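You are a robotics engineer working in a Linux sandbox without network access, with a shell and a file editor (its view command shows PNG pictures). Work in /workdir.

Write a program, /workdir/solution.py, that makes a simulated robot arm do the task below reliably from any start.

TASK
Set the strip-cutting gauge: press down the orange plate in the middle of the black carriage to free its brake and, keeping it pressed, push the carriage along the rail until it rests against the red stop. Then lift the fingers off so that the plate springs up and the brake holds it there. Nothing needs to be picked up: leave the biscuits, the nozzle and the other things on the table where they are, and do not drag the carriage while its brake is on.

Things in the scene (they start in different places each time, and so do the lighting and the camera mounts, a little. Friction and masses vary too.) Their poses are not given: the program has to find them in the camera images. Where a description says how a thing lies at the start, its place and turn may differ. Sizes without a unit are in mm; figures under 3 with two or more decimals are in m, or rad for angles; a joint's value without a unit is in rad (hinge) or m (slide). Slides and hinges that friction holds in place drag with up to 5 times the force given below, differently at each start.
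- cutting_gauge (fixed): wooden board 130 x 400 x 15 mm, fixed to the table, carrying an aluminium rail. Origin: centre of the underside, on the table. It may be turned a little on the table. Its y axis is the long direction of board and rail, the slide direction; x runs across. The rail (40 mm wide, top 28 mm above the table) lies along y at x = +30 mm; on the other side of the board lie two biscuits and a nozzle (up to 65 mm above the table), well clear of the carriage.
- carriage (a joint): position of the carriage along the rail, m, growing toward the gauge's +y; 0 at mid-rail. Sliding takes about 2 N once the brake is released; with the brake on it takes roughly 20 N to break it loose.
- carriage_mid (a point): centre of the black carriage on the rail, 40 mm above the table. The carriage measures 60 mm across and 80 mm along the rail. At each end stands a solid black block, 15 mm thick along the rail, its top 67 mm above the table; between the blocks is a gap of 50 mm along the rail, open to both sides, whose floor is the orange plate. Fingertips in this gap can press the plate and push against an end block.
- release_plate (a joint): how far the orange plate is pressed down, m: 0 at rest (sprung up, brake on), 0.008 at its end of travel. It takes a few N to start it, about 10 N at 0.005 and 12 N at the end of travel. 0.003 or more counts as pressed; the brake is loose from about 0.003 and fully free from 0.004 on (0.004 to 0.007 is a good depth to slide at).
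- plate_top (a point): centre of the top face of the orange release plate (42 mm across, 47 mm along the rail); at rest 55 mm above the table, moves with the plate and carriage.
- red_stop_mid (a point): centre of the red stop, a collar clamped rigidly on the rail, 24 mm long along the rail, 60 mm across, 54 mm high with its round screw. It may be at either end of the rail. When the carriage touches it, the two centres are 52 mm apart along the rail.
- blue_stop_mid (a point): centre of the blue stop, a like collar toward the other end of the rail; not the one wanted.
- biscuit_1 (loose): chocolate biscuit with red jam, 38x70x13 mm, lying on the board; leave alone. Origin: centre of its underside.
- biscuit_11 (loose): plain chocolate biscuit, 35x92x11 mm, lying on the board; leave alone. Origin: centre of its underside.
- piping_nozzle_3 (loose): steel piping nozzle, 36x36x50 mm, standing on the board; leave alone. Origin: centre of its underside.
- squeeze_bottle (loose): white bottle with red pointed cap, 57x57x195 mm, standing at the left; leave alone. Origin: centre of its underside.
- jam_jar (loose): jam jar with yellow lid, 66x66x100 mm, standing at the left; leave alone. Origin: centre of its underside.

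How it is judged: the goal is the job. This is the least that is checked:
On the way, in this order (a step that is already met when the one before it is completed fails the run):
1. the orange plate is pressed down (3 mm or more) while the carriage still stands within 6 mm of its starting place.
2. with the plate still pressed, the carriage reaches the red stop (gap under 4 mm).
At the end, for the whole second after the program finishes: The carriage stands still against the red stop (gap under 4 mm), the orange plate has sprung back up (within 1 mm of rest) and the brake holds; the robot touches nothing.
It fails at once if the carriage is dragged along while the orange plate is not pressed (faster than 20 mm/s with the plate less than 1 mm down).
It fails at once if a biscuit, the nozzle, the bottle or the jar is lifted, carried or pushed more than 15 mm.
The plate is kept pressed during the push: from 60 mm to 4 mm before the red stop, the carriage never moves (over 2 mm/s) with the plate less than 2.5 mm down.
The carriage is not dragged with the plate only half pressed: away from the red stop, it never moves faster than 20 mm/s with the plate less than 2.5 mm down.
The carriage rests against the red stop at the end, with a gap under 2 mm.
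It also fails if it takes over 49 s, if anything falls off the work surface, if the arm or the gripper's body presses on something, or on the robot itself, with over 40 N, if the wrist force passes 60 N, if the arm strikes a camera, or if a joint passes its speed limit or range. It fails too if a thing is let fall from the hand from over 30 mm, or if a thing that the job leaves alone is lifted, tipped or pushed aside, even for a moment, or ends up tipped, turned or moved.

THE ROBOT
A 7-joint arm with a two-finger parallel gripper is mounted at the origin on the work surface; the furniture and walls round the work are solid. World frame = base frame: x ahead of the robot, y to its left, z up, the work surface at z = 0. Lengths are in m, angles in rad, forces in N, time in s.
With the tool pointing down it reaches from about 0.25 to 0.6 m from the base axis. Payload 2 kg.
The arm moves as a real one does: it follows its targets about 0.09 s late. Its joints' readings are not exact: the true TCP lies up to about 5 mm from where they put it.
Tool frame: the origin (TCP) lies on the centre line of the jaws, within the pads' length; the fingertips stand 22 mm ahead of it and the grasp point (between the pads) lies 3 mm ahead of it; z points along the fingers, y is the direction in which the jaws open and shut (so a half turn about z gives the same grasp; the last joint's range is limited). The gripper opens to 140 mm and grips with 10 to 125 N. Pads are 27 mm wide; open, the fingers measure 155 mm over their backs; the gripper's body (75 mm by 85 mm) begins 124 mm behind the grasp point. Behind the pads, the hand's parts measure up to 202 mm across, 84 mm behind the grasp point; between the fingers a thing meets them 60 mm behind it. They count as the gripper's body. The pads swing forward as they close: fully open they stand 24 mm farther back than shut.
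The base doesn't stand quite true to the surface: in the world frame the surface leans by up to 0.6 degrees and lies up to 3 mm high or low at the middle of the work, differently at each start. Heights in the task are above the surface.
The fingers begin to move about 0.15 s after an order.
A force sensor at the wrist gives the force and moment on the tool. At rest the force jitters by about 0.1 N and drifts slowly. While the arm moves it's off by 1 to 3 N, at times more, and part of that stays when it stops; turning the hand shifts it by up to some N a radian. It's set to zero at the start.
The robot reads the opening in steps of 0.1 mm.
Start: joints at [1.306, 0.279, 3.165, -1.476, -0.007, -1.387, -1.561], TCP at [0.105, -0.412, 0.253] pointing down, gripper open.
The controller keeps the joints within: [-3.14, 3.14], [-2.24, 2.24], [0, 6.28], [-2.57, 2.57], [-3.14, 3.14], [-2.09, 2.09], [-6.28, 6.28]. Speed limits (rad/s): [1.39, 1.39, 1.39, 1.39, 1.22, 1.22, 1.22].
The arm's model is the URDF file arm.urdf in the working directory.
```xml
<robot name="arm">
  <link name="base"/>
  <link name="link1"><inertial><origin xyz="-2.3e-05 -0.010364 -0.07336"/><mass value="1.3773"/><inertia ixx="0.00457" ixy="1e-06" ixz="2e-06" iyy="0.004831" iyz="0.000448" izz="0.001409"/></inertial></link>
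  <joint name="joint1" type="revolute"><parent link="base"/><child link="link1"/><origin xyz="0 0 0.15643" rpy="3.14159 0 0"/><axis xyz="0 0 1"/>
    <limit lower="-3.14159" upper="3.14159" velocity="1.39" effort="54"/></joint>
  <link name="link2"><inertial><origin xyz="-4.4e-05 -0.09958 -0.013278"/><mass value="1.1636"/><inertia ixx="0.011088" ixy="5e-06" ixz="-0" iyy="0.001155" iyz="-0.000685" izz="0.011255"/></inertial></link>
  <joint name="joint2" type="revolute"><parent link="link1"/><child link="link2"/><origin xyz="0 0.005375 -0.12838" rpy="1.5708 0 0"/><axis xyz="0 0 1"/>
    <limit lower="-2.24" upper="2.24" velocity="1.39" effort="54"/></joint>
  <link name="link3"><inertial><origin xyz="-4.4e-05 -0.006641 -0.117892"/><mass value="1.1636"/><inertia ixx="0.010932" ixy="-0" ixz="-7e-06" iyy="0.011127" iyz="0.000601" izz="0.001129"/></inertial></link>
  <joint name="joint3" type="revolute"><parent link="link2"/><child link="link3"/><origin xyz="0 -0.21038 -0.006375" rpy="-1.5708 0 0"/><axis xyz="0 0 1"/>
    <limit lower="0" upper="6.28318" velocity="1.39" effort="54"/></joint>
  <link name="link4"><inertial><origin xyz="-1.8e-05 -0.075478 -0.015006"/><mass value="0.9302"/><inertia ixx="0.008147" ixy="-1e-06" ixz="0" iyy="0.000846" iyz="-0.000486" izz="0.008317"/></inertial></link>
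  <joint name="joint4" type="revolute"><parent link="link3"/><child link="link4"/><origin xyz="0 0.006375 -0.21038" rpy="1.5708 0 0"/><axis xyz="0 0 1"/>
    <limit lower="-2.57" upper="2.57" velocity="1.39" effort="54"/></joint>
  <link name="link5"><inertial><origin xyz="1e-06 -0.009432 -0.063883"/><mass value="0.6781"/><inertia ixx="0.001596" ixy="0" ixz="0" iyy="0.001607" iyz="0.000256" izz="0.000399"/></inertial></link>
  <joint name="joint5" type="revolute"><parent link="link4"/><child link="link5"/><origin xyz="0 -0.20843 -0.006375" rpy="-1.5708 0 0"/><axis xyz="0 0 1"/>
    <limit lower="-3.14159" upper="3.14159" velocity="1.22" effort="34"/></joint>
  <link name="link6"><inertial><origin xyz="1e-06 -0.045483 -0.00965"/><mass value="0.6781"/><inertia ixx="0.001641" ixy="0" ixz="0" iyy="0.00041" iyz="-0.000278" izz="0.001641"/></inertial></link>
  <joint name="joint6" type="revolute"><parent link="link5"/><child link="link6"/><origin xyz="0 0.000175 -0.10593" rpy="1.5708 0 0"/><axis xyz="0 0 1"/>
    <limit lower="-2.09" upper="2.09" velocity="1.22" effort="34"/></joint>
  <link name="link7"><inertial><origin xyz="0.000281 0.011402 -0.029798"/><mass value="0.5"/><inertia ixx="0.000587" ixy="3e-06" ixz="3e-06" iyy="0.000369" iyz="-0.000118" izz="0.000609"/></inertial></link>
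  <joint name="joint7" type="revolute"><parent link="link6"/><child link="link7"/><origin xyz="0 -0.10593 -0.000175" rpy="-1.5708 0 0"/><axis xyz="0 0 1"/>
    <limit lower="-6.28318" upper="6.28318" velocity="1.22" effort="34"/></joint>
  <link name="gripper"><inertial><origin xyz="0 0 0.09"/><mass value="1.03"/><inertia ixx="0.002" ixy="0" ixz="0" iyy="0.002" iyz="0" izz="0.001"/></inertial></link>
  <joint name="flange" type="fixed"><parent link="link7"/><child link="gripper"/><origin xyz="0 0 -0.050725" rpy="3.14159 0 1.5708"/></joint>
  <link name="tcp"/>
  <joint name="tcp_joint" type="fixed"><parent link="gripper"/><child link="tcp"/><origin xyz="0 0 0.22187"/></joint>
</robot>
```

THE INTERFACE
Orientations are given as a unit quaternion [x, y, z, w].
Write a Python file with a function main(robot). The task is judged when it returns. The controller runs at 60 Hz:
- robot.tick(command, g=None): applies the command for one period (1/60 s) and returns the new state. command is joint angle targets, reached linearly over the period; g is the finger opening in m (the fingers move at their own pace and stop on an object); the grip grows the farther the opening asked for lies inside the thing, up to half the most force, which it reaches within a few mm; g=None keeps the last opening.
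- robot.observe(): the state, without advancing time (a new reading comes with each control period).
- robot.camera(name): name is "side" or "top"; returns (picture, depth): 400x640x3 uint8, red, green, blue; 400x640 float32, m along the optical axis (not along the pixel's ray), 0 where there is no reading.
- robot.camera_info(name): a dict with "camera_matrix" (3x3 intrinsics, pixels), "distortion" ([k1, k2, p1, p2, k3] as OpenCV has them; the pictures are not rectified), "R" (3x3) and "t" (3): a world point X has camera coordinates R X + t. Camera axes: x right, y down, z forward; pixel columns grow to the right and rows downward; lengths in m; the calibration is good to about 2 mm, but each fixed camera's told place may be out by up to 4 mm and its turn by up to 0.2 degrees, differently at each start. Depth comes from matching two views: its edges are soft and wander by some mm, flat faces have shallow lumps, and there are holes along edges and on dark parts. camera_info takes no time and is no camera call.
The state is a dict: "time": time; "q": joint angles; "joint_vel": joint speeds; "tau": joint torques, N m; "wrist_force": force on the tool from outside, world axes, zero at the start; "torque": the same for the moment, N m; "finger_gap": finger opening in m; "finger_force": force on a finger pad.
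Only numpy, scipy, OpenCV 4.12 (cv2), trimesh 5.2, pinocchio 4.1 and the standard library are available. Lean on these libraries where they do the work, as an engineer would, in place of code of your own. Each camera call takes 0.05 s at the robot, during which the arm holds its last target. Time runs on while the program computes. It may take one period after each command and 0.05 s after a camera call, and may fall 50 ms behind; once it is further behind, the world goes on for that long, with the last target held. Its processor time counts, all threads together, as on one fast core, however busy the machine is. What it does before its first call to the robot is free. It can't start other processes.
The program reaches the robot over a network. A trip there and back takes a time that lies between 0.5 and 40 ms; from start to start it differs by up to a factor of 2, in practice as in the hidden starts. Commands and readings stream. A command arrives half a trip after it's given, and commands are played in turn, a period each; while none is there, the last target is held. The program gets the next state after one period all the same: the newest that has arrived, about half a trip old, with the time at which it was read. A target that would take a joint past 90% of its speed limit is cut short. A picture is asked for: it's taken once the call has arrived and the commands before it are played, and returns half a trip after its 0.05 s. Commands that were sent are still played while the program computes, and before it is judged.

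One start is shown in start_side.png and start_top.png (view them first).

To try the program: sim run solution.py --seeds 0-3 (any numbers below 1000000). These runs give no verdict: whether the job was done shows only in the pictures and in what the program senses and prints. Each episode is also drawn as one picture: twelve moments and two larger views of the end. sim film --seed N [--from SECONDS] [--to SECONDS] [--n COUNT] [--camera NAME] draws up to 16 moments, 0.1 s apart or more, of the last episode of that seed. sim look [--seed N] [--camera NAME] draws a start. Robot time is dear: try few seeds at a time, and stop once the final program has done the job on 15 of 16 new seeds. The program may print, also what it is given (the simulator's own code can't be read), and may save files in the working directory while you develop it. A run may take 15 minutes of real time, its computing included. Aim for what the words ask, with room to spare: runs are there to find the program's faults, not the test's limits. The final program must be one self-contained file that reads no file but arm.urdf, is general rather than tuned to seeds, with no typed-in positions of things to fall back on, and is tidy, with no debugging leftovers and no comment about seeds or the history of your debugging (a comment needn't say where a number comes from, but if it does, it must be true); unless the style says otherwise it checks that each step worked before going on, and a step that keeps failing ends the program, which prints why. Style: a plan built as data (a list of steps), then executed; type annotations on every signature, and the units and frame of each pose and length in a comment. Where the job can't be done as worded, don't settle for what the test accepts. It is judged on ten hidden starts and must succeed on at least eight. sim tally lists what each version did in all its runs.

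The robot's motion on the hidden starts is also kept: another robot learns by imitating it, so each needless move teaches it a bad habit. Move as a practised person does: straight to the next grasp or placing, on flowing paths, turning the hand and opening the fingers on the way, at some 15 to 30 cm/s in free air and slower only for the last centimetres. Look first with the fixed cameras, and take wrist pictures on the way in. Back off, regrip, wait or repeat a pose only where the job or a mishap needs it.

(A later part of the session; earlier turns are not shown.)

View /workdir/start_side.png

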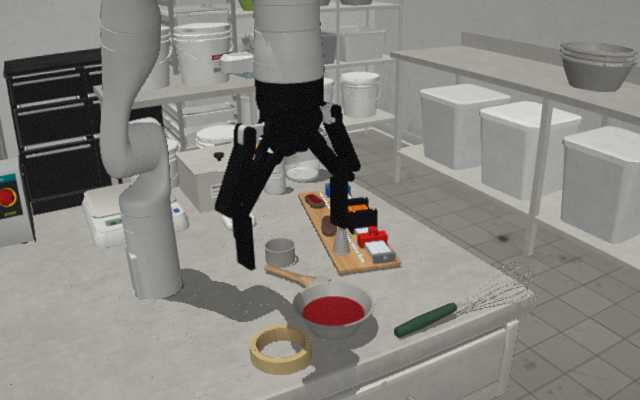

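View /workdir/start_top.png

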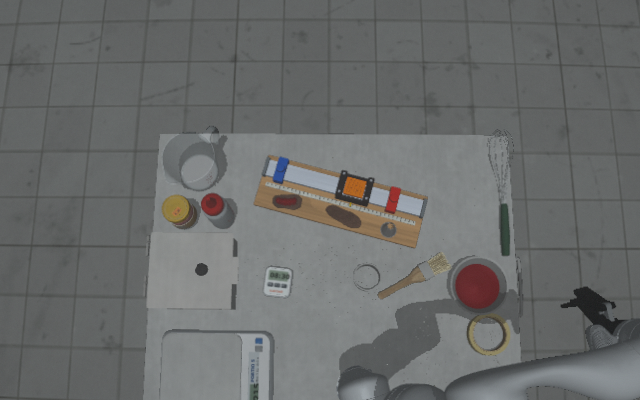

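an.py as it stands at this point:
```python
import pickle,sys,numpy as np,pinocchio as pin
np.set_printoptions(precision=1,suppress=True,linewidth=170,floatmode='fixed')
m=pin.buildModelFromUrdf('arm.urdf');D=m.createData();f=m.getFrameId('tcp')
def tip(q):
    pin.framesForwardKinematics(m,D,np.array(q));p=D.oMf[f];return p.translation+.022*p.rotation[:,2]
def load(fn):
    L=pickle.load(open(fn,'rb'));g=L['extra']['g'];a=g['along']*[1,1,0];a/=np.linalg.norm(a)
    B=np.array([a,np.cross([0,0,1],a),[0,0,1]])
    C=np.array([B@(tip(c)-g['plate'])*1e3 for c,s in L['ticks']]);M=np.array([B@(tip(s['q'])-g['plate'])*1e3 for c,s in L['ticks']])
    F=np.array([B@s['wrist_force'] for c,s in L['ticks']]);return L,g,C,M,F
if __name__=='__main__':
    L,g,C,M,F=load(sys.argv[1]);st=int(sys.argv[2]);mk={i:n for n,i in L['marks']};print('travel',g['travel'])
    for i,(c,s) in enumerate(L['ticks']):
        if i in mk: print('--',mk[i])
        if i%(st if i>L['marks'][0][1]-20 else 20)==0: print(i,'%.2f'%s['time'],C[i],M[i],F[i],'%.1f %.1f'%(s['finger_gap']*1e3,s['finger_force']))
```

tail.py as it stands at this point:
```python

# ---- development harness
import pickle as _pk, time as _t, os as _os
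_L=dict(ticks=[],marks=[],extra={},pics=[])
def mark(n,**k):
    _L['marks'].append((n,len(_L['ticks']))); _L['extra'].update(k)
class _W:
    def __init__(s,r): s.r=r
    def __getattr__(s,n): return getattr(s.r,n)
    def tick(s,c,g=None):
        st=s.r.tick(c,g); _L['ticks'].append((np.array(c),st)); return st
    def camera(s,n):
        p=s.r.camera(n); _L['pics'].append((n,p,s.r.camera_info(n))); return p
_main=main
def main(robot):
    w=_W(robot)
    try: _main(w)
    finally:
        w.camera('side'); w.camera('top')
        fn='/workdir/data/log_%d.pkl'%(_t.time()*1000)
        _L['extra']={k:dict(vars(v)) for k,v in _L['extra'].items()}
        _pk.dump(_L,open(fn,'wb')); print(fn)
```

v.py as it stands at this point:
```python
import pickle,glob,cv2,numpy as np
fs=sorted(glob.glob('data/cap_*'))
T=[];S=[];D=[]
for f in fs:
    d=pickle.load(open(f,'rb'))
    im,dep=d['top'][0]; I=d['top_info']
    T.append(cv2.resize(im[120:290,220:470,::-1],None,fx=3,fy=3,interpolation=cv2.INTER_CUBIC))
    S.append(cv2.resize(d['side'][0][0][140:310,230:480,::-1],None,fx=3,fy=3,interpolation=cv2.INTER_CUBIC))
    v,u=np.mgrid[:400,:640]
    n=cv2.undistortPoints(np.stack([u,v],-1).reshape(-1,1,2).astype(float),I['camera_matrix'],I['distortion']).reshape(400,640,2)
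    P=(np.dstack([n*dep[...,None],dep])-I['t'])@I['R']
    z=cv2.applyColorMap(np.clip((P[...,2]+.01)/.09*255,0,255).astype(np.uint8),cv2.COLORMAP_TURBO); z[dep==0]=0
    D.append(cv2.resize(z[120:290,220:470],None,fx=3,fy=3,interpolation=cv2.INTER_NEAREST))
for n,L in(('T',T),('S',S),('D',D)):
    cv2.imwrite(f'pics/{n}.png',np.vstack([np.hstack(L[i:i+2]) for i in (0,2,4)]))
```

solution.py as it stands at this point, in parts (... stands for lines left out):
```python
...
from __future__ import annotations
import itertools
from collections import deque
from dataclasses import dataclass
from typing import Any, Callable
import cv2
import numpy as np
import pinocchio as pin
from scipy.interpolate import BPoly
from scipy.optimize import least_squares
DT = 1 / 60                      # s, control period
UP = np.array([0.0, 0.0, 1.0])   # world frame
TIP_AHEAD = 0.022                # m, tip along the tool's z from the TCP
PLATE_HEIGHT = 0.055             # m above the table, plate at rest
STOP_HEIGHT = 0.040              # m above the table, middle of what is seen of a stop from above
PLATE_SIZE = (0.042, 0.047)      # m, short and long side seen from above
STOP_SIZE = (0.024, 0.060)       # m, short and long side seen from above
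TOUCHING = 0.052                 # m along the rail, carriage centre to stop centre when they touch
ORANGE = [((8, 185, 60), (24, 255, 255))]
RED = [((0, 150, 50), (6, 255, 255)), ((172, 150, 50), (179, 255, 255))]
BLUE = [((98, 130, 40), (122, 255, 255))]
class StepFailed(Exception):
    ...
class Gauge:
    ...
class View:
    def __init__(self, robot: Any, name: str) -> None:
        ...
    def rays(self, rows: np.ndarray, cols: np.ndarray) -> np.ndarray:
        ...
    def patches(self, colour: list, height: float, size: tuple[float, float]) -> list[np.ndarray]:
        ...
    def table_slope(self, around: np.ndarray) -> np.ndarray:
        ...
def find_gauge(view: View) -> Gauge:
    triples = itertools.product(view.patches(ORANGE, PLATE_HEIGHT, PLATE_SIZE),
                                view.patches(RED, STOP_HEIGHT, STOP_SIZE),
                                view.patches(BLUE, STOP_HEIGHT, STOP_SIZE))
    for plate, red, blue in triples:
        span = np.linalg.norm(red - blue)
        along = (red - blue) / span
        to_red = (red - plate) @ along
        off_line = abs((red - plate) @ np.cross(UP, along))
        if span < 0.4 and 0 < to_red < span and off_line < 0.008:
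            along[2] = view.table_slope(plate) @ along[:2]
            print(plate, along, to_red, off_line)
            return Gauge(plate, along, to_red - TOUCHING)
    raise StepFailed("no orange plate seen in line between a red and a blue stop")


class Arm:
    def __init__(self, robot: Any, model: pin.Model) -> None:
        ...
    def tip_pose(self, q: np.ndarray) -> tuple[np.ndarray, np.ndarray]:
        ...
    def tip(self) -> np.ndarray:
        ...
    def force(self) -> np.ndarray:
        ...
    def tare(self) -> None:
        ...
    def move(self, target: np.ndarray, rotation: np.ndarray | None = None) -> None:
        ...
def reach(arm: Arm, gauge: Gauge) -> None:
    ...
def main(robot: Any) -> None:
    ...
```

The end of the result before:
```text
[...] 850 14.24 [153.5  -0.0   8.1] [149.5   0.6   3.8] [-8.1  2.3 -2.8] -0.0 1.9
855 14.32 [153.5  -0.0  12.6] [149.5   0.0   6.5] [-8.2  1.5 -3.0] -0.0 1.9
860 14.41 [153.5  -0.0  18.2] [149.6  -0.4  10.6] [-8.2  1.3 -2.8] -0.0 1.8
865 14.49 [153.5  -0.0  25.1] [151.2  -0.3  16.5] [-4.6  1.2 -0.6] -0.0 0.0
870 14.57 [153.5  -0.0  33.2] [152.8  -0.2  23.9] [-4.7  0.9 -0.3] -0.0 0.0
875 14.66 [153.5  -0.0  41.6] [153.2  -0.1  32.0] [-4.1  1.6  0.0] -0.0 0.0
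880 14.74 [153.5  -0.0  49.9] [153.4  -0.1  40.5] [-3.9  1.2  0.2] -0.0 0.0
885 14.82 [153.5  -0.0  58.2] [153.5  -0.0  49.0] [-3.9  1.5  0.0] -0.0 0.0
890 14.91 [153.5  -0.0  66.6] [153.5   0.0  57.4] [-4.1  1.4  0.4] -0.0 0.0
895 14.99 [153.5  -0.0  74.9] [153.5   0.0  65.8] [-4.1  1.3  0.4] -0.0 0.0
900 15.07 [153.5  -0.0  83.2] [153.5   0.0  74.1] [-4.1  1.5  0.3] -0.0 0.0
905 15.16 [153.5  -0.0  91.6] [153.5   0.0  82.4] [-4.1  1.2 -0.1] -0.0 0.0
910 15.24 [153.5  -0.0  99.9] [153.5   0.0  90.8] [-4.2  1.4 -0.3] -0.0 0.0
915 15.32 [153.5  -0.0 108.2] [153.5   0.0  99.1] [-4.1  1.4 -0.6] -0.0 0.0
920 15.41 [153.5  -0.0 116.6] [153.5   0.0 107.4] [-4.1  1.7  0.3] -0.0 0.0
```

```bash
cd /workdir; cat > solution.py <<'E'
"""Set the strip-cutting gauge: press the orange plate, slide the carriage to the red stop, lift off.

The top camera finds the gauge. The shut fingers then work by touch: the wrist force tells where
the plate and the stop are, and the joint readings tell how deep the plate is pressed.

Lengths are in m, angles in rad, forces in N and times in s. Positions, directions and forces are
in the world (base) frame unless a comment says otherwise. The "tip" is the point between the
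ends of the shut fingers.
"""
from __future__ import annotations

import itertools
from collections import deque
from dataclasses import dataclass
from typing import Any, Callable

import cv2
import numpy as np
import pinocchio as pin
from scipy.interpolate import BPoly, CubicHermiteSpline
from scipy.optimize import least_squares

Colour = list[tuple[tuple[int, int, int], tuple[int, int, int]]]  # (low, high) ranges, OpenCV HSV

DT = 1 / 60                     # s, control period
UP = np.array([0.0, 0.0, 1.0])  # unit vector, world frame
TIP_AHEAD = 0.022               # m, from the TCP to the tip along the tool's z
SHUT = 0.0                      # m, finger opening

# The gauge.
PLATE_HEIGHT = 0.055            # m above the table, top of the plate at rest
STOP_HEIGHT = 0.030             # m above the table, middle of a stop's collar
PLATE_SIZE = (0.042, 0.047)     # m, short and long side, seen from above
STOP_SIZE = (0.024, 0.060)      # m, short and long side, seen from above
RAIL_LENGTH = 0.400             # m
TOUCHING = 0.052                # m along the rail, carriage centre to stop centre when they touch
FINGER_PLAY = 0.035             # m along the rail, room for the shut fingers between the end blocks
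ORANGE: Colour = [((8, 175, 60), (25, 255, 255))]
RED: Colour = [((0, 140, 50), (6, 255, 255)), ((172, 140, 50), (179, 255, 255))]
BLUE: Colour = [((98, 120, 40), (122, 255, 255))]

# Reaching and pressing.
REACH_SPEED = 0.20              # m/s, mean along the path
HOVER = 0.013                   # m above the plate, where feeling for it begins
FEEL_SPEED = 0.03               # m/s, downward
FEEL_DEPTH = 0.020              # m below the plate's seen top, where feeling for it is given up
AIMS = (0.0, 0.012, -0.012)     # m along the rail from the plate's seen centre, one for each try
FREE_FORCE = 1.8                # N, less than this is no contact
CONTACT_FORCE = 4.0             # N, more than this is contact for certain
PRESS_DEPTH = 0.006             # m below the plate's rest
BRAKE_FREE_DEPTH = 0.004        # m below the plate's rest
PRESS_FORCE = (7.5, 18.0)       # N, upward force of a well-pressed plate lies in this range
DEPTH_GAIN = 4.0                # 1/s, vertical speed per depth error
TRIM_SPEED = 0.004              # m/s, change of the held depth while the force is out of range

# Sliding and lifting off.
SLIDE_SPEED = 0.11              # m/s
SEAT_SPEED = 0.035              # m/s, from just before the stop
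SLIDE_ACCELERATION = 0.3        # m/s^2
SEAT_FORCE = 15.0               # N along the rail, more than the freed carriage's drag
JAM_FORCE = 26.0                # N along the rail, most that is pushed
TRAVEL_TOLERANCE = 0.008        # m along the rail, between the seen and the felt travel
LIFT = 0.060                    # m above the plate, where the tip ends


class StepFailed(Exception):
    """A step's own check found that it did not work."""


@dataclass(frozen=True)
class Gauge:
    """The gauge as the top camera saw it at the start."""

    plate: np.ndarray           # m, world frame, centre of the plate's top
    along: np.ndarray           # level unit vector, world frame, along the rail toward the red stop
    slope: float                # m of rise per m along the rail
    travel: float               # m along the rail that the carriage has to go


class View:
    """One picture from a fixed camera."""

    def __init__(self, robot: Any, name: str) -> None:
        picture, self.depth = robot.camera(name)
        self.hsv = cv2.cvtColor(picture, cv2.COLOR_RGB2HSV)
        self.info = robot.camera_info(name)
        self.eye = -self.info["R"].T @ self.info["t"]  # m, world frame

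    def rays(self, pixels: np.ndarray) -> np.ndarray:
        """World-frame rays through (column, row) pixels, of unit length along the optical axis."""
        flat = cv2.undistortPoints(pixels.astype(float).reshape(-1, 1, 2),
                                   self.info["camera_matrix"], self.info["distortion"])
        return np.c_[flat[:, 0], np.ones(len(flat))] @ self.info["R"]

    def patches(self, colour: Colour, height: float) -> list[tuple[np.ndarray, np.ndarray]]:
        """Centre (m, world frame) and sorted sides (m) of each patch, taken to lie at z = height (m)."""
        mask = np.bitwise_or.reduce([cv2.inRange(self.hsv, low, high) for low, high in colour])
        mask = cv2.morphologyEx(mask, cv2.MORPH_CLOSE, np.ones((3, 3), np.uint8))
        outlines, _ = cv2.findContours(mask, cv2.RETR_EXTERNAL, cv2.CHAIN_APPROX_NONE)
        found = []
        for outline in outlines:
            if len(outline) >= 16:
                rays = self.rays(outline)
                points = self.eye + rays * (height - self.eye[2]) / rays[:, 2:]
                centre, sides, _ = cv2.minAreaRect(points[:, :2].astype(np.float32))
                found.append((np.array([*centre, height]), np.sort(sides)))
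        return found

    def rectangles(self, colour: Colour, height: float, size: tuple[float, float]) -> list[np.ndarray]:
        """Centres (m, world frame) of the patches at z = height (m) whose sides match size (m)."""
        return [centre for centre, sides in self.patches(colour, height) if np.abs(sides - size).max() < 0.011]

    def table_gradient(self, around: np.ndarray) -> np.ndarray:
        """(dz/dx, dz/dy) of the table near a point (m, world frame)."""
        pixels = 4 * np.argwhere(self.depth[::4, ::4] > 0)[:, ::-1]
        points = self.eye + self.rays(pixels) * self.depth[pixels[:, 1], pixels[:, 0], None]
        offsets, heights = points[:, :2] - around[:2], points[:, 2]
        table = (np.linalg.norm(offsets, axis=1) < 0.4) & (np.abs(heights) < 0.02)
        design, heights = np.c_[offsets[table], np.ones(table.sum())], heights[table]
        fit = least_squares(lambda plane: design @ plane - heights, [0.0, 0.0, np.median(heights)],
                            loss="cauchy", f_scale=0.002)
        return fit.x[:2]


class Arm:
    """Streams tip poses to the robot, fingers shut, and keeps the latest readings."""

    def __init__(self, robot: Any, model: pin.Model) -> None:
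        self.robot, self.model, self.data = robot, model, model.createData()
        self.tcp = model.getFrameId("tcp")
        state = robot.observe()
        self.q = np.array(state["q"])                        # rad, commanded joints
        self.target, self.rotation = self.tip_pose(self.q)   # commanded tip pose: m, world frame
        self.velocity = np.zeros(3)                          # m/s, world frame, commanded
        self.tip = self.target                               # m, world frame, as the joints read
        self.finger_gap = state["finger_gap"]                # m
        self.forces = deque([state["wrist_force"]], maxlen=12)
        self.zero = np.zeros(3)                              # N, force reading in free air

    def tip_pose(self, q: np.ndarray) -> tuple[np.ndarray, np.ndarray]:
        """Tip position (m) and tool rotation, world frame, at the joint angles q (rad)."""
        pin.framesForwardKinematics(self.model, self.data, q)
        pose = self.data.oMf[self.tcp]
        return pose.translation + TIP_AHEAD * pose.rotation[:, 2], pose.rotation.copy()

    @property
    def force(self) -> np.ndarray:
        """Contact force on the fingers (N, world frame), lightly smoothed."""
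        return np.mean(list(self.forces)[-2:], axis=0) - self.zero

    def tare(self) -> None:
        """Take the last fifth of a second's force as that of free air."""
        self.zero = np.mean(self.forces, axis=0)

    def move_to(self, target: np.ndarray) -> None:
        """Command the tip to target (m, world frame) at the current rotation, for one period."""
        self.velocity, self.target = (target - self.target) / DT, target
        goal = target - TIP_AHEAD * self.rotation[:, 2]      # m, world frame, TCP
        for _ in range(3):
            jacobian = pin.computeFrameJacobian(self.model, self.data, self.q, self.tcp, pin.LOCAL_WORLD_ALIGNED)
            pose = pin.updateFramePlacement(self.model, self.data, self.tcp)
            error = np.r_[goal - pose.translation, pin.log3(self.rotation @ pose.rotation.T)]
            self.q = self.q + np.linalg.lstsq(jacobian, error, rcond=1e-3)[0]
        state = self.robot.tick(self.q, SHUT)
        self.tip, _ = self.tip_pose(state["q"])
        self.finger_gap = state["finger_gap"]
        self.forces.append(state["wrist_force"])

    def move_at(self, velocity: np.ndarray) -> None:
        """Move the tip at velocity (m/s, world frame) for one period."""
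        self.move_to(self.target + velocity * DT)

    def glide(self, *knots: tuple[float, np.ndarray, np.ndarray]) -> None:
        """Flow on through knots of (time from now in s, tip in m, velocity in m/s), world frame."""
        times, points, velocities = zip((0.0, self.target, self.velocity), *knots)
        path = CubicHermiteSpline(times, points, velocities)
        for point in path(np.linspace(0.0, times[-1], round(times[-1] / DT) + 1)[1:]):
            self.move_to(point)


class Job:
    """The steps of the job. Each takes the number of its try, from 0, and checks its own result."""

    gauge: Gauge
    touch: np.ndarray           # m, world frame, the tip where it met the plate
    depth: float                # m below the plate's rest at which the tip is held

    def __init__(self, robot: Any, arm: Arm) -> None:
        self.robot, self.arm = robot, arm
        self.on_carriage = False

    def look(self, attempt: int) -> None:
        """Find an orange plate that lies in line between a red and a blue stop."""
        view = View(self.robot, "top")
        for plate, red, blue in itertools.product(view.rectangles(ORANGE, PLATE_HEIGHT, PLATE_SIZE),
                                                  view.rectangles(RED, STOP_HEIGHT, STOP_SIZE),
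                                                  view.rectangles(BLUE, STOP_HEIGHT, STOP_SIZE)):
            span = np.linalg.norm(red - blue)                # m
            along = (red - blue) / span
            to_red = (red - plate) @ along                   # m along the rail
            off_line = (red - plate) @ np.cross(UP, along)   # m across the rail
            if 0 < to_red < span < RAIL_LENGTH and abs(off_line) < 0.008:
                self.gauge = Gauge(plate, along, view.table_gradient(plate) @ along[:2], to_red - TOUCHING)
                return
        raise StepFailed("no orange plate seen in line between a red and a blue stop")

    def reach(self, attempt: int) -> None:
        """Swing over the plate and down toward it, shutting the jaws and turning them along the rail."""
        arm, gauge = self.arm, self.gauge
        start, start_rotation = arm.target, arm.rotation
        end = gauge.plate + HOVER * UP                       # m, world frame

        # Of the two ways round for the jaws, take the one that the base's swing brings nearer.
        swing = np.arctan2(end[1], end[0]) - np.arctan2(start[1], start[0])
        jaws = gauge.along * np.copysign(1.0, gauge.along @ pin.exp3(swing * UP) @ start_rotation[:, 1])
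        turn = pin.log3(np.column_stack([np.cross(jaws, -UP), jaws, -UP]) @ start_rotation.T)

        # A Bezier curve (m, world frame) that stays high over the table and ends straight down.
        controls = [start, (start + end + 0.11 * UP) / 2, end + 0.11 * UP, end + 0.05 * UP, end]
        path = BPoly(np.array(controls)[:, None], [0.0, 1.0])
        grid = np.linspace(0.0, 1.0, 400)
        arc = np.r_[0.0, np.cumsum(np.linalg.norm(np.diff(path(grid), axis=0), axis=1))]  # m
        ticks = max(round(arc[-1] / REACH_SPEED / DT), 30)
        duration = ticks * DT                                # s
        distance = CubicHermiteSpline([0.0, duration], [0.0, arc[-1]], [0.0, FEEL_SPEED])
        turned = CubicHermiteSpline([0.0, 0.8 * duration], [0.0, 1.0], [0.0, 0.0])
        for time in DT * np.arange(1, ticks + 1):
            arm.rotation = pin.exp3(turn * turned(min(time, 0.8 * duration))) @ start_rotation
            arm.move_to(path(np.interp(distance(time), arc, grid)))
        arm.tare()
        if np.linalg.norm(arm.tip - end) > 0.015 or arm.finger_gap > 0.003:
            raise StepFailed("the fingers did not arrive shut over the plate")

    def press(self, attempt: int) -> None:
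        """Feel for the plate and press it down to the sliding depth."""
        arm, gauge = self.arm, self.gauge
        if attempt:
            over = gauge.plate + AIMS[attempt] * gauge.along + 0.03 * UP  # m, world frame
            arm.glide((0.5, np.r_[arm.target[:2], over[2]], np.zeros(3)), (1.0, over, np.zeros(3)))
            arm.tare()
        self.touch, self.depth, self.on_carriage = arm.tip, PRESS_DEPTH, True
        while arm.force[2] < CONTACT_FORCE:
            if arm.force[2] < FREE_FORCE:
                self.touch = arm.tip
            if arm.target[2] < gauge.plate[2] - FEEL_DEPTH:
                raise StepFailed("felt nothing where the plate was seen")
            arm.move_at(-FEEL_SPEED * UP)
        for _ in range(round(2.0 / DT)):
            if self.pressed() > PRESS_DEPTH - 0.0007 or arm.force[2] > PRESS_FORCE[1]:
                break
            arm.move_at(self.depth_correction())
        if self.pressed() < BRAKE_FREE_DEPTH or arm.force[2] < CONTACT_FORCE:
            raise StepFailed(f"the plate gave {self.pressed() * 1000:.1f} mm at {arm.force[2]:.1f} N")

    def slide(self, attempt: int) -> None:
        """Keeping the plate down, push along the rail until the carriage stalls against the stop."""
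        arm, gauge = self.arm, self.gauge
        if attempt:
            self.depth += 0.001
            arm.glide((0.5, self.unloaded() - 0.001 * UP, np.zeros(3)))
        speed = 0.0                                          # m/s along the rail
        recent = deque([self.slid(arm.tip)], maxlen=7)       # m along the rail, over 0.1 s
        while True:
            push = -arm.force @ gauge.along                  # N
            if push > JAM_FORCE or (push > SEAT_FORCE and recent[-1] - recent[0] < 0.001):
                break
            if recent[-1] > gauge.travel + FINGER_PLAY + TRAVEL_TOLERANCE:
                raise StepFailed("felt no stop where the red stop was seen")
            if self.pressed() < BRAKE_FREE_DEPTH:
                raise StepFailed("the plate came up during the push")
            left = max(gauge.travel - self.slid(arm.target), 0.0)  # m along the rail
            speed = min(speed + SLIDE_ACCELERATION * DT, SLIDE_SPEED,
                        np.sqrt(SEAT_SPEED**2 + 2 * SLIDE_ACCELERATION * left))
            if arm.force[2] < PRESS_FORCE[0]:
                self.depth += TRIM_SPEED * DT
            elif arm.force[2] > PRESS_FORCE[1]:
                self.depth = max(self.depth - TRIM_SPEED * DT, PRESS_DEPTH - 0.001)
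            arm.move_at(speed * gauge.along + self.depth_correction())
            recent.append(self.slid(arm.tip))
        if recent[-1] < gauge.travel - TRAVEL_TOLERANCE:
            raise StepFailed(f"the carriage stalled {(gauge.travel - recent[-1]) * 1000:.0f} mm short of the stop")

    def lift_off(self, attempt: int) -> None:
        """Ease the push, let the plate rise until the brake holds, then rise clear of the end block."""
        arm, gauge = self.arm, self.gauge
        if attempt:
            arm.glide((0.5, arm.target + 0.03 * UP, np.zeros(3)))
        else:
            eased = self.unloaded()                                       # m, world frame
            braked = np.r_[eased[:2], arm.tip[2] + self.pressed()]        # m, world frame
            clear = braked - 0.004 * gauge.along + LIFT * UP              # m, world frame
            arm.glide((0.4, eased + 0.002 * UP, 0.012 * UP), (0.65, braked, 0.05 * UP), (1.2, clear, np.zeros(3)))
        self.on_carriage = False
        if arm.tip[2] < self.touch[2] + LIFT / 2 or np.linalg.norm(arm.force) > 2 * CONTACT_FORCE:
            raise StepFailed("the fingers did not come free")

    def confirm(self, attempt: int) -> None:
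        """Check with the side camera, coarsely, that the carriage has stayed by the red stop."""
        expected = self.gauge.plate + self.gauge.travel * self.gauge.along  # m, world frame
        patches = View(self.robot, "side").patches(ORANGE, PLATE_HEIGHT)
        if not any(np.linalg.norm(centre - expected) < 0.03 for centre, _ in patches):
            raise StepFailed("the orange plate is not seen by the red stop")

    def slid(self, point: np.ndarray) -> float:
        """How far (m) a world-frame point lies along the rail from where the tip met the plate."""
        return (point - self.touch) @ self.gauge.along

    def pressed(self) -> float:
        """How far (m) the tip is below the plate's rest, allowing for the rail's slope."""
        return self.touch[2] + self.gauge.slope * self.slid(self.arm.tip) - self.arm.tip[2]

    def depth_correction(self) -> np.ndarray:
        """Vertical velocity (m/s, world frame) that brings the tip to the held depth."""
        return np.clip(DEPTH_GAIN * (self.pressed() - self.depth), -FEEL_SPEED, FEEL_SPEED) * UP

    def unloaded(self) -> np.ndarray:
        """The target (m, world frame) that takes the arm's spring out of the push without pulling back."""
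        lead = self.slid(self.arm.target) - self.slid(self.arm.tip)       # m along the rail
        return self.arm.target - max(lead - 0.001, 0.0) * self.gauge.along


@dataclass(frozen=True)
class Step:
    """One entry of the plan."""

    name: str
    action: Callable[[Job, int], None]
    tries: int


PLAN = [
    Step("find the gauge", Job.look, 3),
    Step("reach over the plate", Job.reach, 1),
    Step("press the plate", Job.press, len(AIMS)),
    Step("slide to the red stop", Job.slide, 3),
    Step("lift off", Job.lift_off, 2),
    Step("confirm the setting", Job.confirm, 3),
]


def carry_out(step: Step, job: Job) -> bool:
    """Run a step until it works or its tries are used up, printing why a try failed."""
    for attempt in range(step.tries):
        try:
            step.action(job, attempt)
            return True
        except StepFailed as reason:
            print(f"{step.name}: try {attempt + 1} of {step.tries} failed: {reason}")
    return False


def main(robot: Any) -> None:
    """Execute the plan; if a step keeps failing, leave the carriage and stop."""
    model = pin.buildModelFromUrdf("arm.urdf")
    job = Job(robot, Arm(robot, model))
    for step in PLAN:
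        if not carry_out(step, job):
            print(f"Gave up: could not {step.name}.")
            if job.on_carriage:
                carry_out(Step("lift off", Job.lift_off, 1), job)
            return
    print("The carriage is set against the red stop.")
E
cat > tail.py <<'E'

# ---- development harness
import pickle as _pk, time as _t
_L=dict(ticks=[],marks=[],extra={},pics=[],info={})
class _W:
    def __init__(s,r): s.r=r
    def __getattr__(s,n): return getattr(s.r,n)
    def tick(s,c,g=None):
        st=s.r.tick(c,g); _L['ticks'].append((np.array(c),st)); return st
    def camera(s,n):
        p=s.r.camera(n); _L['pics'].append((n,p,s.r.camera_info(n))); return p
_main=main; _co=carry_out; _J=[]
def carry_out(step,job):
    _J[:]=[job]
    if step.name!='find the gauge': _L['marks'].append((step.name,len(_L['ticks'])))
    r=_co(step,job)
    if step.name=='find the gauge' and r and 'INJECT' in globals(): INJECT(job)
    return r
def main(robot):
    w=_W(robot)
    try: _main(w)
    finally:
        j=_J[0]; _L['marks'].append(('end',len(_L['ticks'])))
        _L['extra']={'g':dict(vars(j.gauge))}; _L['info']=dict(touch=j.touch,zero=j.arm.zero,depth=j.depth)
        a=j.arm; a.glide((.6,a.target+.08*UP,np.zeros(3)))
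        side=-1 if a.target[1]<0.02 else 1
        a.glide((1.2,np.array([.36,-.3,.26]) if side<0 else np.array([.36,-.2,.26]),np.zeros(3)))
        w.camera('side'); w.camera('top')
        fn='/workdir/data/log_%d.pkl'%(_t.time()*1000)
        _pk.dump(_L,open(fn,'wb')); print(fn)
E
cat > t_perc.py <<'E'
import pickle,glob,numpy as np,solution as S,time
np.set_printoptions(precision=4,suppress=True)
class R:
    def __init__(s,d): s.d=d
    def camera(s,n): return s.d[n][0]
    def camera_info(s,n): return s.d[n+'_info']
for f in sorted(glob.glob('data/cap_*')):
    r=R(pickle.load(open(f,'rb')));j=S.Job(r,None);t=time.time();j.look(0);print(j.gauge,time.time()-t)
    v=S.View(r,'top');print('   ',[s for c,s in v.patches(S.ORANGE,.055)],[s for c,s in v.patches(S.BLUE,.03)],[s for c,s in v.patches(S.RED,.03)])
    print('   side',[(c-j.gauge.plate) for c,s in S.View(r,'side').patches(S.ORANGE,.055)])
import pinocchio as pin
m=pin.buildModelFromUrdf('arm.urdf');d=m.createData();q=np.random.rand(7);f=m.getFrameId('tcp')
pin.computeFrameJacobian(m,d,q,f,pin.LOCAL_WORLD_ALIGNED);p=pin.updateFramePlacement(m,d,f).translation.copy()
d2=m.createData();pin.framesForwardKinematics(m,d2,q);print(p-d2.oMf[f].translation)
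E
python3 t_perc.py; sim look --seed 20 --camera top
```

```text
Gauge(plate=array([0.497, 0.016, 0.055]), along=array([ 0.0131, -0.9999,  0.    ]), slope=np.float64(-0.007870271807708586), travel=np.float64(0.047033087320422544)) 0.01100301742553711
    [array([0.0227, 0.0605]), array([0.0429, 0.0467])] [array([0.0066, 0.0112]), array([0.0212, 0.0633])] [array([0.0993, 0.1003]), array([0.019, 0.049]), array([0.0491, 0.0526]), array([0.0239, 0.0633])]
   side [array([-0.0134,  0.0074,  0.    ]), array([-0.7629,  0.5225,  0.    ])]
Gauge(plate=array([ 0.4429, -0.0655,  0.055 ]), along=array([ 0.0402, -0.9992,  0.    ]), slope=np.float64(-0.0016957866772554918), travel=np.float64(0.12538643313426373)) 0.009848833084106445
    [array([0.0169, 0.0186]), array([0.0057, 0.0188]), array([0.0378, 0.0618]), array([0.042, 0.048])] [array([0.0088, 0.0112]), array([0.0231, 0.0614])] [array([0.0972, 0.1003]), array([0.0188, 0.0496]), array([0.0497, 0.0514]), array([0.0273, 0.0623])]
   side [array([-0.0013, -0.011 ,  0.    ]), array([-0.7   ,  0.4671,  0.    ]), array([-0.7073,  0.585 ,  0.    ])]
Gauge(plate=array([ 0.5322, -0.022 ,  0.055 ]), along=array([-0.0636, -0.998 ,  0.    ]), slope=np.float64(-0.00227038746396621), travel=np.float64(0.11137009802842207)) 0.008716344833374023
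    [array([0.0203, 0.055 ]), array([0.0426, 0.0485])] [array([0.0066, 0.0113]), array([0.0226, 0.063 ])] [array([0.0992, 0.1001]), array([0.0481, 0.0531]), array([0.0186, 0.0481]), array([0.0241, 0.063 ])]
   side [array([-0.0087, -0.0041,  0.    ]), array([-0.7904,  0.4984,  0.    ])]
Gauge(plate=array([ 0.491 , -0.0295,  0.055 ]), along=array([ 0.1556, -0.9878,  0.    ]), slope=np.float64(-0.006653560260828175), travel=np.float64(0.09056108151830997)) 0.00763392448425293
    [array([0.0266, 0.061 ]), array([0.0432, 0.0481])] [array([0.0067, 0.0114]), array([0.0234, 0.0632])] [array([0.0992, 0.1007]), array([0.0177, 0.0486]), array([0.0504, 0.0519]), array([0.0283, 0.0629])]
   side [array([-0.0087,  0.0029,  0.    ]), array([-0.7611,  0.5555,  0.    ])]
Gauge(plate=array([ 0.4512, -0.0076,  0.055 ]), along=array([-0.0419,  0.9991,  0.    ]), slope=np.float64(0.008092565527786214), travel=np.float64(0.060396331138908556)) 0.008381366729736328
    [array([0.0266, 0.0603]), array([0.0422, 0.0482])] [array([0.0089, 0.0136]), array([0.0263, 0.0622])] [array([0.0982, 0.1018]), array([0.0188, 0.0476]), array([0.05  , 0.0513]), array([0.0224, 0.0623])]
   side [array([-0.7161,  0.4158,  0.    ]), array([-0.0066,  0.0083,  0.    ]), array([-0.7202,  0.5452,  0.    ])]
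Gauge(plate=array([ 0.5401, -0.0728,  0.055 ]), along=array([ 0.0514, -0.9987,  0.    ]), slope=np.float64(0.00418094562461421), travel=np.float64(0.102312040933414)) 0.00872349739074707
    [array([0.0316, 0.0625]), array([0.0424, 0.0485])] [array([0.0109, 0.0111]), array([0.0232, 0.0635])] [array([0.0991, 0.1003]), array([0.0492, 0.0515]), array([0.018 , 0.0484]), array([0.0286, 0.0637])]
   side [array([0.001 , 0.0027, 0.    ]), array([-0.7979,  0.5992,  0.    ])]
[0. 0. 0.]
picture: /workdir/pics/look_1.png
```

```bash
cd /workdir; rm data/log_*; cat solution.py tail.py > dev.py; sim run dev.py --seeds 2-5
cat > summ.py <<'E'
import sys,glob,cv2,numpy as np,solution as S
from an import load
crops=[]
for fn in sorted(glob.glob('data/log_*')):
    L,g,C,M,F=load(fn); I=L['info']; mk=[i for n,i in L['marks']]; T=[s['time'] for c,s in L['ticks']]
    a=g['along'];B=np.array([a,np.cross([0,0,1],a),[0,0,1]]);F=F-B@I['zero'];t0=B@(I['touch']-g['plate'])*1e3
    if len(mk)<6: print(fn,'incomplete');continue
    p,s,l,e=mk[1],mk[2],mk[3],mk[4]
    dep=t0[2]+g['slope']*(M[:,0]-t0[0])-M[:,2]
    mid=(M[:,0]-t0[0]>8)&(M[:,0]-t0[0]<g['travel']*1e3-5);mid[l:]=False;mid[:s]=False
    print(fn[-10:-4],'T %.1f/%.1f/%.1f/%.1f'%(T[p],T[s],T[l],T[e]),'touchz %.1f'%t0[2],'travel %.0f extra %.1f'%(g['travel']*1e3,M[l,0]-t0[0]-g['travel']*1e3),
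      'depth %.1f..%.1f'%(dep[s:l].min(),dep[s:l].max()),'Fz %.1f..%.1f'%(F[s:l,2].min(),F[s:l,2].max()),'drag %.1f'%-np.median(F[mid,0]),'peak %.1f'%-F[s:e,0].min(),'pull %.1f'%F[l:e,0].max(),'gaps',int((np.diff(T[:e])>.04).sum()),end=' ')
    class R:
        def __init__(s,p): s.p=p
        def camera(s,n): return s.p[1]
        def camera_info(s,n): return s.p[2]
    r=R(L['pics'][-1]); j=S.Job(r,None)
    try: j.look(0); print('gap seen %.1f'%(j.gauge.travel*1e3))
    except Exception as ex: print(ex)
    info=r.p[2];X=g['plate']+(g['travel']+.02)*a
    u,v=cv2.projectPoints(X[None],cv2.Rodrigues(info['R'])[0],info['t'],info['camera_matrix'],info['distortion'])[0].ravel().astype(int)
    crops.append(cv2.resize(r.p[1][0][v-25:v+25,u-36:u+36,::-1],None,fx=5,fy=5,interpolation=cv2.INTER_CUBIC))
while len(crops)%4: crops.append(crops[0]*0)
cv2.imwrite('pics/ends.png',np.vstack([np.hstack(crops[i:i+4]) for i in range(0,len(crops),4)]))
E
python3 summ.py; python3 an.py $(ls data/log_* | head -1) 3 | tail -n +8 | head -130
```

View /workdir/pics/ends.png

```text
seed 2: ran (10.62 s)
  peaks (forces smoothed over 0.04 s; joint_speed as a share of its limit): {'wrist_N': 23.02, 'joint_speed': 0.5}
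  printed:
    The carriage is set against the red stop.
    /workdir/data/log_1799214041871.pkl
seed 3: ran (10.96 s)
  peaks (forces smoothed over 0.04 s; joint_speed as a share of its limit): {'wrist_N': 21.97, 'joint_speed': 0.48}
  printed:
    The carriage is set against the red stop.
    /workdir/data/log_1799214040267.pkl
seed 4: ran (10.71 s)
  peaks (forces smoothed over 0.04 s; joint_speed as a share of its limit): {'wrist_N': 22.72, 'joint_speed': 0.45}
  printed:
    The carriage is set against the red stop.
    /workdir/data/log_1799214041083.pkl
seed 5: ran (10.24 s)
  peaks (forces smoothed over 0.04 s; joint_speed as a share of its limit): {'wrist_N': 21.78, 'joint_speed': 0.8}
  printed:
    The carriage is set against the red stop.
    /workdir/data/log_1799214039869.pkl
seed 2 drawn, picture: /workdir/pics/film_12_2.png
seed 3 drawn, picture: /workdir/pics/film_12_3.png
seed 4 drawn, picture: /workdir/pics/film_12_4.png
seed 5 drawn, picture: /workdir/pics/film_12_5.png
4 run
039869 T 3.0/4.0/5.8/7.0 touchz -0.8 travel 60 extra 19.5 depth 5.4..6.3 Fz 8.8..11.7 drag 5.8 peak 18.7 pull 1.1 gaps 0 gap seen -0.1
040267 T 3.2/4.3/6.5/7.7 touchz -0.0 travel 111 extra 16.1 depth 5.4..6.1 Fz 8.8..13.3 drag 7.9 peak 17.6 pull 0.4 gaps 0 gap seen -0.3
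041083 T 3.1/4.1/6.2/7.5 touchz 3.7 travel 102 extra 18.9 depth 5.4..6.3 Fz 9.4..13.6 drag 5.2 peak 17.3 pull 1.2 gaps 0 gap seen 4.8
041871 T 3.1/4.1/6.1/7.4 touchz -0.3 travel 91 extra 19.2 depth 5.4..6.2 Fz 9.1..13.8 drag 2.8 peak 17.9 pull 0.9 gaps 0 gap seen 4.4
15 0.33 [-379.9  353.6  174.9] [-385.2  358.6  175.6] [-0.9  0.6  0.2] 115.6 0.0
18 0.38 [-376.2  350.1  174.4] [-382.6  356.2  175.2] [-0.3  0.2  0.3] 103.1 0.0
21 0.42 [-371.9  346.1  173.8] [-379.4  353.2  174.7] [-0.1  0.8  0.2] 90.6 0.0
24 0.47 [-367.1  341.7  173.1] [-375.6  349.7  174.2] [-0.2  0.8 -0.6] 78.1 0.0
27 0.53 [-361.8  336.7  172.4] [-371.2  345.6  173.6] [-0.1  0.4 -0.4] 65.6 0.0
30 0.57 [-356.0  331.3  171.6] [-366.3  341.0  172.9] [-1.0  0.6 -0.4] 53.1 0.0
33 0.62 [-349.7  325.5  170.7] [-360.9  336.0  172.2] [-0.7  1.0  0.1] 40.6 0.0
36 0.68 [-343.0  319.2  169.8] [-355.0  330.5  171.4] [-0.3  0.2 -0.1] 28.1 0.0
39 0.72 [-335.9  312.6  168.8] [-348.7  324.6  170.5] [-1.0  0.8  0.1] 15.6 0.0
42 0.78 [-328.4  305.6  167.7] [-341.9  318.2  169.6] [-0.4  0.8 -0.8] 3.1 0.0
45 0.82 [-320.5  298.3  166.6] [-334.7  311.5  168.6] [-0.1  0.3 -0.5] 0.1 0.0
48 0.88 [-312.2  290.6  165.4] [-327.2  304.4  167.5] [-0.1  0.1 -0.9] 0.0 0.0
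51 0.93 [-303.7  282.6  164.2] [-319.2  297.0  166.4] [-0.6  1.5  1.0] 0.0 0.0
54 0.97 [-294.8  274.4  162.9] [-310.9  289.3  165.2] [0.7 1.8 0.8] 0.0 0.0
57 1.02 [-285.7  265.9  161.5] [-302.3  281.2  164.0] [-0.4  1.7  0.8] 0.0 0.0
60 1.07 [-276.3  257.2  160.0] [-293.4  272.9  162.6] [-0.6  2.3  0.4] 0.0 0.0
63 1.12 [-266.7  248.2  158.5] [-284.2  264.4  161.2] [-0.7  1.8  1.3] 0.0 0.0
66 1.18 [-256.9  239.1  156.9] [-274.8  255.6  159.8] [-0.2  1.2  1.3] 0.0 0.0
69 1.23 [-246.9  229.8  155.3] [-265.2  246.6  158.3] [-0.2  2.7  0.9] 0.0 0.0
72 1.27 [-236.7  220.3  153.5] [-255.3  237.4  156.7] [-0.6  1.4 -0.1] 0.0 0.0
75 1.32 [-226.4  210.7  151.7] [-245.3  228.1  155.0] [ 0.1  1.5 -0.2] 0.0 0.0
78 1.38 [-216.0  201.1  149.8] [-235.1  218.6  153.3] [-1.7  0.6 -0.5] 0.0 0.0
81 1.43 [-205.5  191.3  147.8] [-224.8  209.0  151.5] [-2.1  1.0  0.2] 0.0 0.0
84 1.48 [-195.0  181.5  145.8] [-214.4  199.3  149.5] [-1.3  0.7 -0.4] 0.0 0.0
87 1.52 [-184.4  171.6  143.6] [-203.9  189.5  147.5] [-1.7  1.3 -0.6] 0.0 0.0
90 1.57 [-173.8  161.8  141.3] [-193.4  179.7  145.5] [-1.0  0.9 -0.4] 0.0 0.0
93 1.62 [-163.2  151.9  139.0] [-182.8  169.8  143.3] [-0.7  1.0 -0.1] 0.0 0.0
96 1.68 [-152.7  142.1  136.5] [-172.2  160.0  141.0] [-0.7  0.7 -0.3] 0.0 0.0
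99 1.73 [-142.2  132.4  133.8] [-161.7  150.1  138.6] [-2.1  1.2  0.4] 0.0 0.0
102 1.77 [-131.8  122.7  131.1] [-151.1  140.3  136.1] [-2.3  1.9  0.5] 0.0 0.0
105 1.82 [-121.6  113.1  128.2] [-140.7  130.6  133.5] [-2.1  0.8 -0.1] 0.0 0.0
108 1.88 [-111.5  103.7  125.1] [-130.3  121.0  130.7] [-1.2  1.8  0.1] 0.0 0.0
111 1.93 [-101.5   94.5  121.9] [-120.0  111.4  127.8] [-1.3  1.3 -0.0] 0.0 0.0
114 1.98 [-91.8  85.4 118.5] [-109.9  102.0  124.7] [-2.8  1.5  1.0] 0.0 0.0
117 2.02 [-82.2  76.5 114.9] [-100.0   92.8  121.4] [-1.5  0.6  1.3] 0.0 0.0
120 2.08 [-73.0  67.9 111.1] [-90.3  83.8 118.0] [-1.8  0.7  1.2] 0.0 0.0
123 2.12 [-64.0  59.6 107.0] [-80.8  74.9 114.4] [-1.5  0.6  0.8] 0.0 0.0
126 2.17 [-55.4  51.6 102.7] [-71.6  66.4 110.5] [-1.9  0.8  0.0] 0.0 0.0
129 2.23 [-47.2  43.9  98.1] [-62.6  58.1 106.4] [-1.9  0.8  0.5] 0.0 0.0
132 2.27 [-39.4  36.7  93.2] [-54.1  50.1 102.0] [-2.0  1.6 -0.1] 0.0 0.0
135 2.33 [-32.1  29.9  87.9] [-45.9  42.5  97.4] [-2.6  2.0 -0.3] 0.0 0.0
138 2.38 [-25.4  23.7  82.2] [-38.1  35.3  92.4] [-1.9  1.8  0.9] 0.0 0.0
141 2.42 [-19.4  18.0  76.1] [-30.9  28.6  87.0] [-3.3  2.0 -0.2] 0.0 0.0
144 2.48 [-14.1  13.1  69.5] [-24.3  22.5  81.2] [-2.6  1.0  0.5] 0.0 0.0
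147 2.52 [-9.7  9.0 62.7] [-18.3  17.0  75.0] [-2.3  1.0  0.0] 0.0 0.0
150 2.58 [-6.2  5.8 55.5] [-13.1  12.2  68.5] [-2.4  0.3  0.6] 0.0 0.0
153 2.62 [-3.6  3.4 48.4] [-8.7  8.2 61.5] [-1.3  0.6  0.5] 0.0 0.0
156 2.67 [-2.0  1.8 41.6] [-5.3  5.2 54.4] [-1.3  0.2  0.8] 0.0 0.0
159 2.73 [-0.9  0.9 35.2] [-2.9  2.9 47.3] [-1.2  1.0  0.1] 0.0 0.0
162 2.77 [-0.4  0.4 29.4] [-1.3  1.5 40.5] [-2.2  0.4 -0.2] 0.0 0.0
165 2.83 [-0.1  0.1 24.4] [-0.3  0.7 34.2] [-2.2  1.0 -0.2] 0.0 0.0
168 2.88 [-0.0  0.0 20.2] [ 0.1  0.4 28.5] [-2.0  1.5 -0.4] 0.0 0.0
171 2.92 [-0.0  0.0 16.7] [ 0.3  0.3 23.5] [-2.4  0.5 -0.4] 0.0 0.0
174 2.98 [-0.0  0.0 14.2] [ 0.3  0.3 19.4] [-2.5  0.8 -0.3] 0.0 0.0
-- press the plate
177 3.02 [-0.0 -0.0 12.5] [ 0.2  0.3 16.1] [-2.3  1.1 -0.5] 0.0 0.0
180 3.08 [-0.0  0.0 11.0] [ 0.2  0.4 13.7] [-2.0  1.5 -0.6] 0.0 0.0
183 3.12 [-0.0  0.0  9.5] [ 0.1  0.3 11.9] [-2.5  1.4 -0.0] 0.0 0.0
186 3.17 [-0.0  0.0  8.0] [ 0.1  0.2 10.5] [-2.7  1.2  0.4] 0.0 0.0
189 3.23 [-0.0 -0.0  6.5] [0.1 0.1 9.0] [-2.3  1.3  0.5] 0.0 0.0
192 3.27 [-0.0 -0.0  5.0] [0.1 0.1 7.6] [-2.0  1.7  0.5] 0.0 0.0
195 3.33 [-0.0  0.0  3.5] [0.0 0.0 6.2] [-2.2  1.7  0.6] 0.0 0.0
198 3.38 [0.0 0.0 2.0] [0.0 0.0 4.7] [-2.0  1.4  0.2] 0.0 0.0
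201 3.42 [ 0.0 -0.0  0.5] [0.0 0.0 3.2] [-2.3  1.8 -0.2] 0.0 0.0
204 3.48 [-0.0 -0.0 -1.0] [0.0 0.0 1.7] [-2.2  1.8 -0.2] 0.0 0.0
207 3.52 [ 0.0  0.0 -2.5] [0.0 0.0 0.2] [-2.0  1.3 -0.3] 0.0 0.0
210 3.58 [-0.0  0.0 -4.0] [ 0.0  0.0 -1.3] [-2.2  1.8  2.8] 0.0 2.0
213 3.62 [-0.0 -0.0 -5.2] [ 0.0 -0.1 -2.4] [-2.2  3.7  6.0] 0.0 3.1
216 3.67 [ 0.0 -0.0 -6.0] [ 0.0 -0.2 -3.3] [-1.8  3.9  7.4] 0.0 3.8
219 3.73 [-0.0 -0.0 -6.6] [ 0.0 -0.2 -4.1] [-2.0  3.8  8.4] 0.0 4.2
222 3.77 [-0.0  0.0 -7.1] [ 0.0 -0.2 -4.6] [-2.2  4.3  8.9] 0.0 4.6
225 3.83 [-0.0 -0.0 -7.5] [ 0.0 -0.2 -5.0] [-2.2  4.6  9.4] 0.0 4.8
228 3.88 [ 0.0  0.0 -7.8] [ 0.0 -0.3 -5.4] [-2.1  4.4  9.1] 0.0 4.6
231 3.92 [-0.0 -0.0 -8.1] [ 0.1 -0.3 -5.7] [-2.1  4.8  9.5] 0.0 4.8
234 3.98 [-0.0  0.0 -8.3] [ 0.1 -0.3 -5.9] [-2.0  4.6  9.8] 0.0 4.9
237 4.03 [-0.0  0.0 -8.5] [ 0.1 -0.3 -6.1] [-2.1  4.7 10.1] 0.0 5.0
-- slide to the red stop
240 4.08 [ 0.5  0.0 -8.6] [ 0.1 -0.3 -6.2] [-2.0  4.8 10.4] 0.0 5.1
243 4.12 [ 1.8  0.0 -8.7] [ 0.2 -0.3 -6.3] [-2.6  5.0 10.4] 0.0 5.2
246 4.17 [ 3.7  0.0 -8.7] [ 0.4 -0.3 -6.4] [-4.5  5.0 10.6] 0.0 5.2
249 4.22 [ 6.5 -0.0 -8.8] [ 0.7 -0.3 -6.5] [-6.9  4.8 10.5] 0.0 5.2
252 4.28 [10.0  0.0 -8.9] [ 1.2 -0.4 -6.6] [-8.7  4.6  9.4] 0.0 4.7
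255 4.33 [14.2  0.0 -8.9] [ 2.7 -0.4 -6.7] [-9.2  4.4  9.8] 0.0 4.7
258 4.38 [19.3  0.0 -8.9] [ 5.7 -0.4 -6.8] [-9.6  3.9  9.8] -0.0 4.8
261 4.42 [24.8 -0.0 -8.9] [ 9.7 -0.3 -6.8] [-9.2  4.0 10.1] -0.0 4.8
264 4.47 [30.2 -0.0 -8.9] [14.6 -0.3 -6.8] [-8.1  4.9  9.6] -0.0 4.9
267 4.53 [35.8 -0.0 -8.8] [20.1 -0.3 -6.8] [-8.8  5.4 10.0] -0.0 4.9
270 4.58 [41.3 -0.0 -8.8] [25.6 -0.2 -6.8] [-8.5  4.5 10.0] -0.0 4.9
273 4.62 [46.6 -0.0 -8.7] [31.2 -0.1 -6.8] [-8.2  4.2  9.8] -0.0 5.0
276 4.67 [51.2 -0.0 -8.7] [36.8 -0.1 -6.8] [-8.3  4.6  9.4] -0.0 5.0
279 4.72 [55.1 -0.0 -8.6] [42.1 -0.1 -6.7] [-8.0  5.0 10.0] -0.0 5.0
282 4.78 [58.1 -0.0 -8.6] [46.8 -0.0 -6.7] [-7.9  5.9  9.9] -0.0 5.0
285 4.83 [60.4 -0.0 -8.5] [50.7 -0.0 -6.6] [-7.5  5.5  9.2] -0.0 5.0
288 4.88 [62.2 -0.0 -8.5] [53.9  0.0 -6.6] [-7.4  5.8  9.7] -0.0 5.0
291 4.92 [63.9 -0.0 -8.4] [56.2  0.0 -6.5] [-7.5  5.2  9.3] -0.0 4.9
294 4.97 [65.7 -0.0 -8.4] [58.1  0.0 -6.5] [-7.7  5.5  9.5] -0.0 4.9
297 5.03 [67.4 -0.0 -8.3] [59.8  0.1 -6.5] [-7.7  5.2  9.8] -0.0 4.9
300 5.08 [69.2 -0.0 -8.3] [61.4  0.1 -6.5] [-7.5  5.1  9.7] -0.0 4.9
303 5.12 [70.9  0.0 -8.2] [62.9 -0.2 -6.4] [-9.2  3.6  9.8] -0.0 4.8
306 5.17 [72.7  0.0 -8.2] [64.2 -0.6 -6.3] [-9.5  3.2  9.7] -0.0 4.7
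309 5.22 [74.4  0.0 -8.2] [65.8 -1.0 -6.1] [-9.4  3.0  9.3] -0.0 4.6
312 5.28 [76.2  0.0 -8.3] [67.5 -1.3 -6.0] [-9.3  2.6  9.0] -0.0 4.6
315 5.33 [77.9  0.0 -8.3] [69.2 -1.6 -6.0] [-9.2  1.9  8.9] -0.0 4.5
318 5.38 [79.7  0.0 -8.3] [71.0 -1.8 -5.9] [-9.1  2.3  8.8] -0.0 4.5
321 5.42 [81.4  0.0 -8.4] [72.7 -2.0 -5.9] [-9.3  2.1  8.6] -0.0 4.5
324 5.47 [83.2  0.0 -8.4] [74.4 -2.1 -5.9] [-9.4  1.7  8.4] -0.0 4.5
327 5.53 [84.9  0.0 -8.5] [76.2 -2.2 -6.0] [-9.5  1.6  8.7] -0.0 4.5
330 5.58 [86.7  0.0 -8.5] [77.9 -2.3 -6.0] [-9.6  1.3  8.7] -0.0 4.5
333 5.62 [88.4  0.0 -8.5] [79.5 -2.4 -6.0] [-13.9   1.8   8.8] -0.0 7.7
336 5.67 [90.2  0.0 -8.6] [79.6 -2.3 -6.0] [-15.3   2.1  10.3] -0.0 7.9
339 5.72 [91.9  0.0 -8.6] [79.7 -2.3 -6.0] [-16.9   2.0  11.0] -0.0 9.4
-- lift off
342 5.78 [93.5  0.0 -8.6] [79.9 -2.3 -6.0] [-19.1   2.2  11.6] -0.0 10.8
345 5.83 [93.8  0.0 -8.6] [80.0 -2.3 -6.0] [-20.9   2.5  12.2] -0.0 12.1
348 5.88 [92.6  0.0 -8.5] [80.0 -2.3 -6.0] [-20.7   2.5  11.7] -0.0 12.4
351 5.92 [90.5  0.0 -8.4] [79.8 -2.3 -6.0] [-18.5   2.3  10.6] -0.0 11.5
354 5.97 [87.8  0.0 -8.1] [79.6 -2.3 -5.9] [-15.2   1.8   9.0] -0.0 9.9
357 6.03 [85.0  0.0 -7.8] [79.3 -2.4 -5.9] [-11.6   1.5   7.1] -0.0 7.8
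360 6.08 [82.7  0.0 -7.5] [79.0 -2.3 -5.8] [-8.2  0.9  6.4] -0.0 5.7
363 6.12 [81.2  0.0 -7.0] [78.8 -2.4 -5.5] [-5.5  2.0  8.9] -0.0 4.6
366 6.17 [80.8  0.0 -6.4] [78.6 -2.3 -4.9] [-4.7  1.7  8.6] -0.0 4.3
369 6.22 [80.8  0.0 -5.7] [78.6 -2.4 -4.4] [-4.4  1.7  8.3] -0.0 4.2
372 6.28 [80.8  0.0 -4.7] [78.6 -2.3 -3.7] [-4.5  1.6  7.6] -0.0 3.9
375 6.33 [80.8  0.0 -3.4] [78.6 -2.3 -3.0] [-4.8  1.9  6.8] -0.0 3.6
378 6.38 [80.8  0.0 -1.6] [78.6 -2.3 -2.1] [-4.9  1.1  5.2] -0.0 2.8
381 6.42 [80.8  0.0  0.8] [78.6 -2.2 -1.0] [-4.7  0.2  2.8] -0.0 1.7
384 6.47 [80.7  0.0  4.9] [78.9 -1.8  0.4] [-4.8 -0.3 -3.2] -0.0 1.5
387 6.53 [80.4  0.0 10.5] [78.8 -0.8  2.4] [-4.2  0.5 -3.1] -0.0 0.9
390 6.58 [80.0  0.0 17.1] [78.8 -0.0  6.1] [-4.0  1.0 -2.4] -0.0 0.7
393 6.62 [79.5  0.0 24.5] [78.8  0.4 11.3] [-2.3  0.9 -1.2] -0.0 0.0
```

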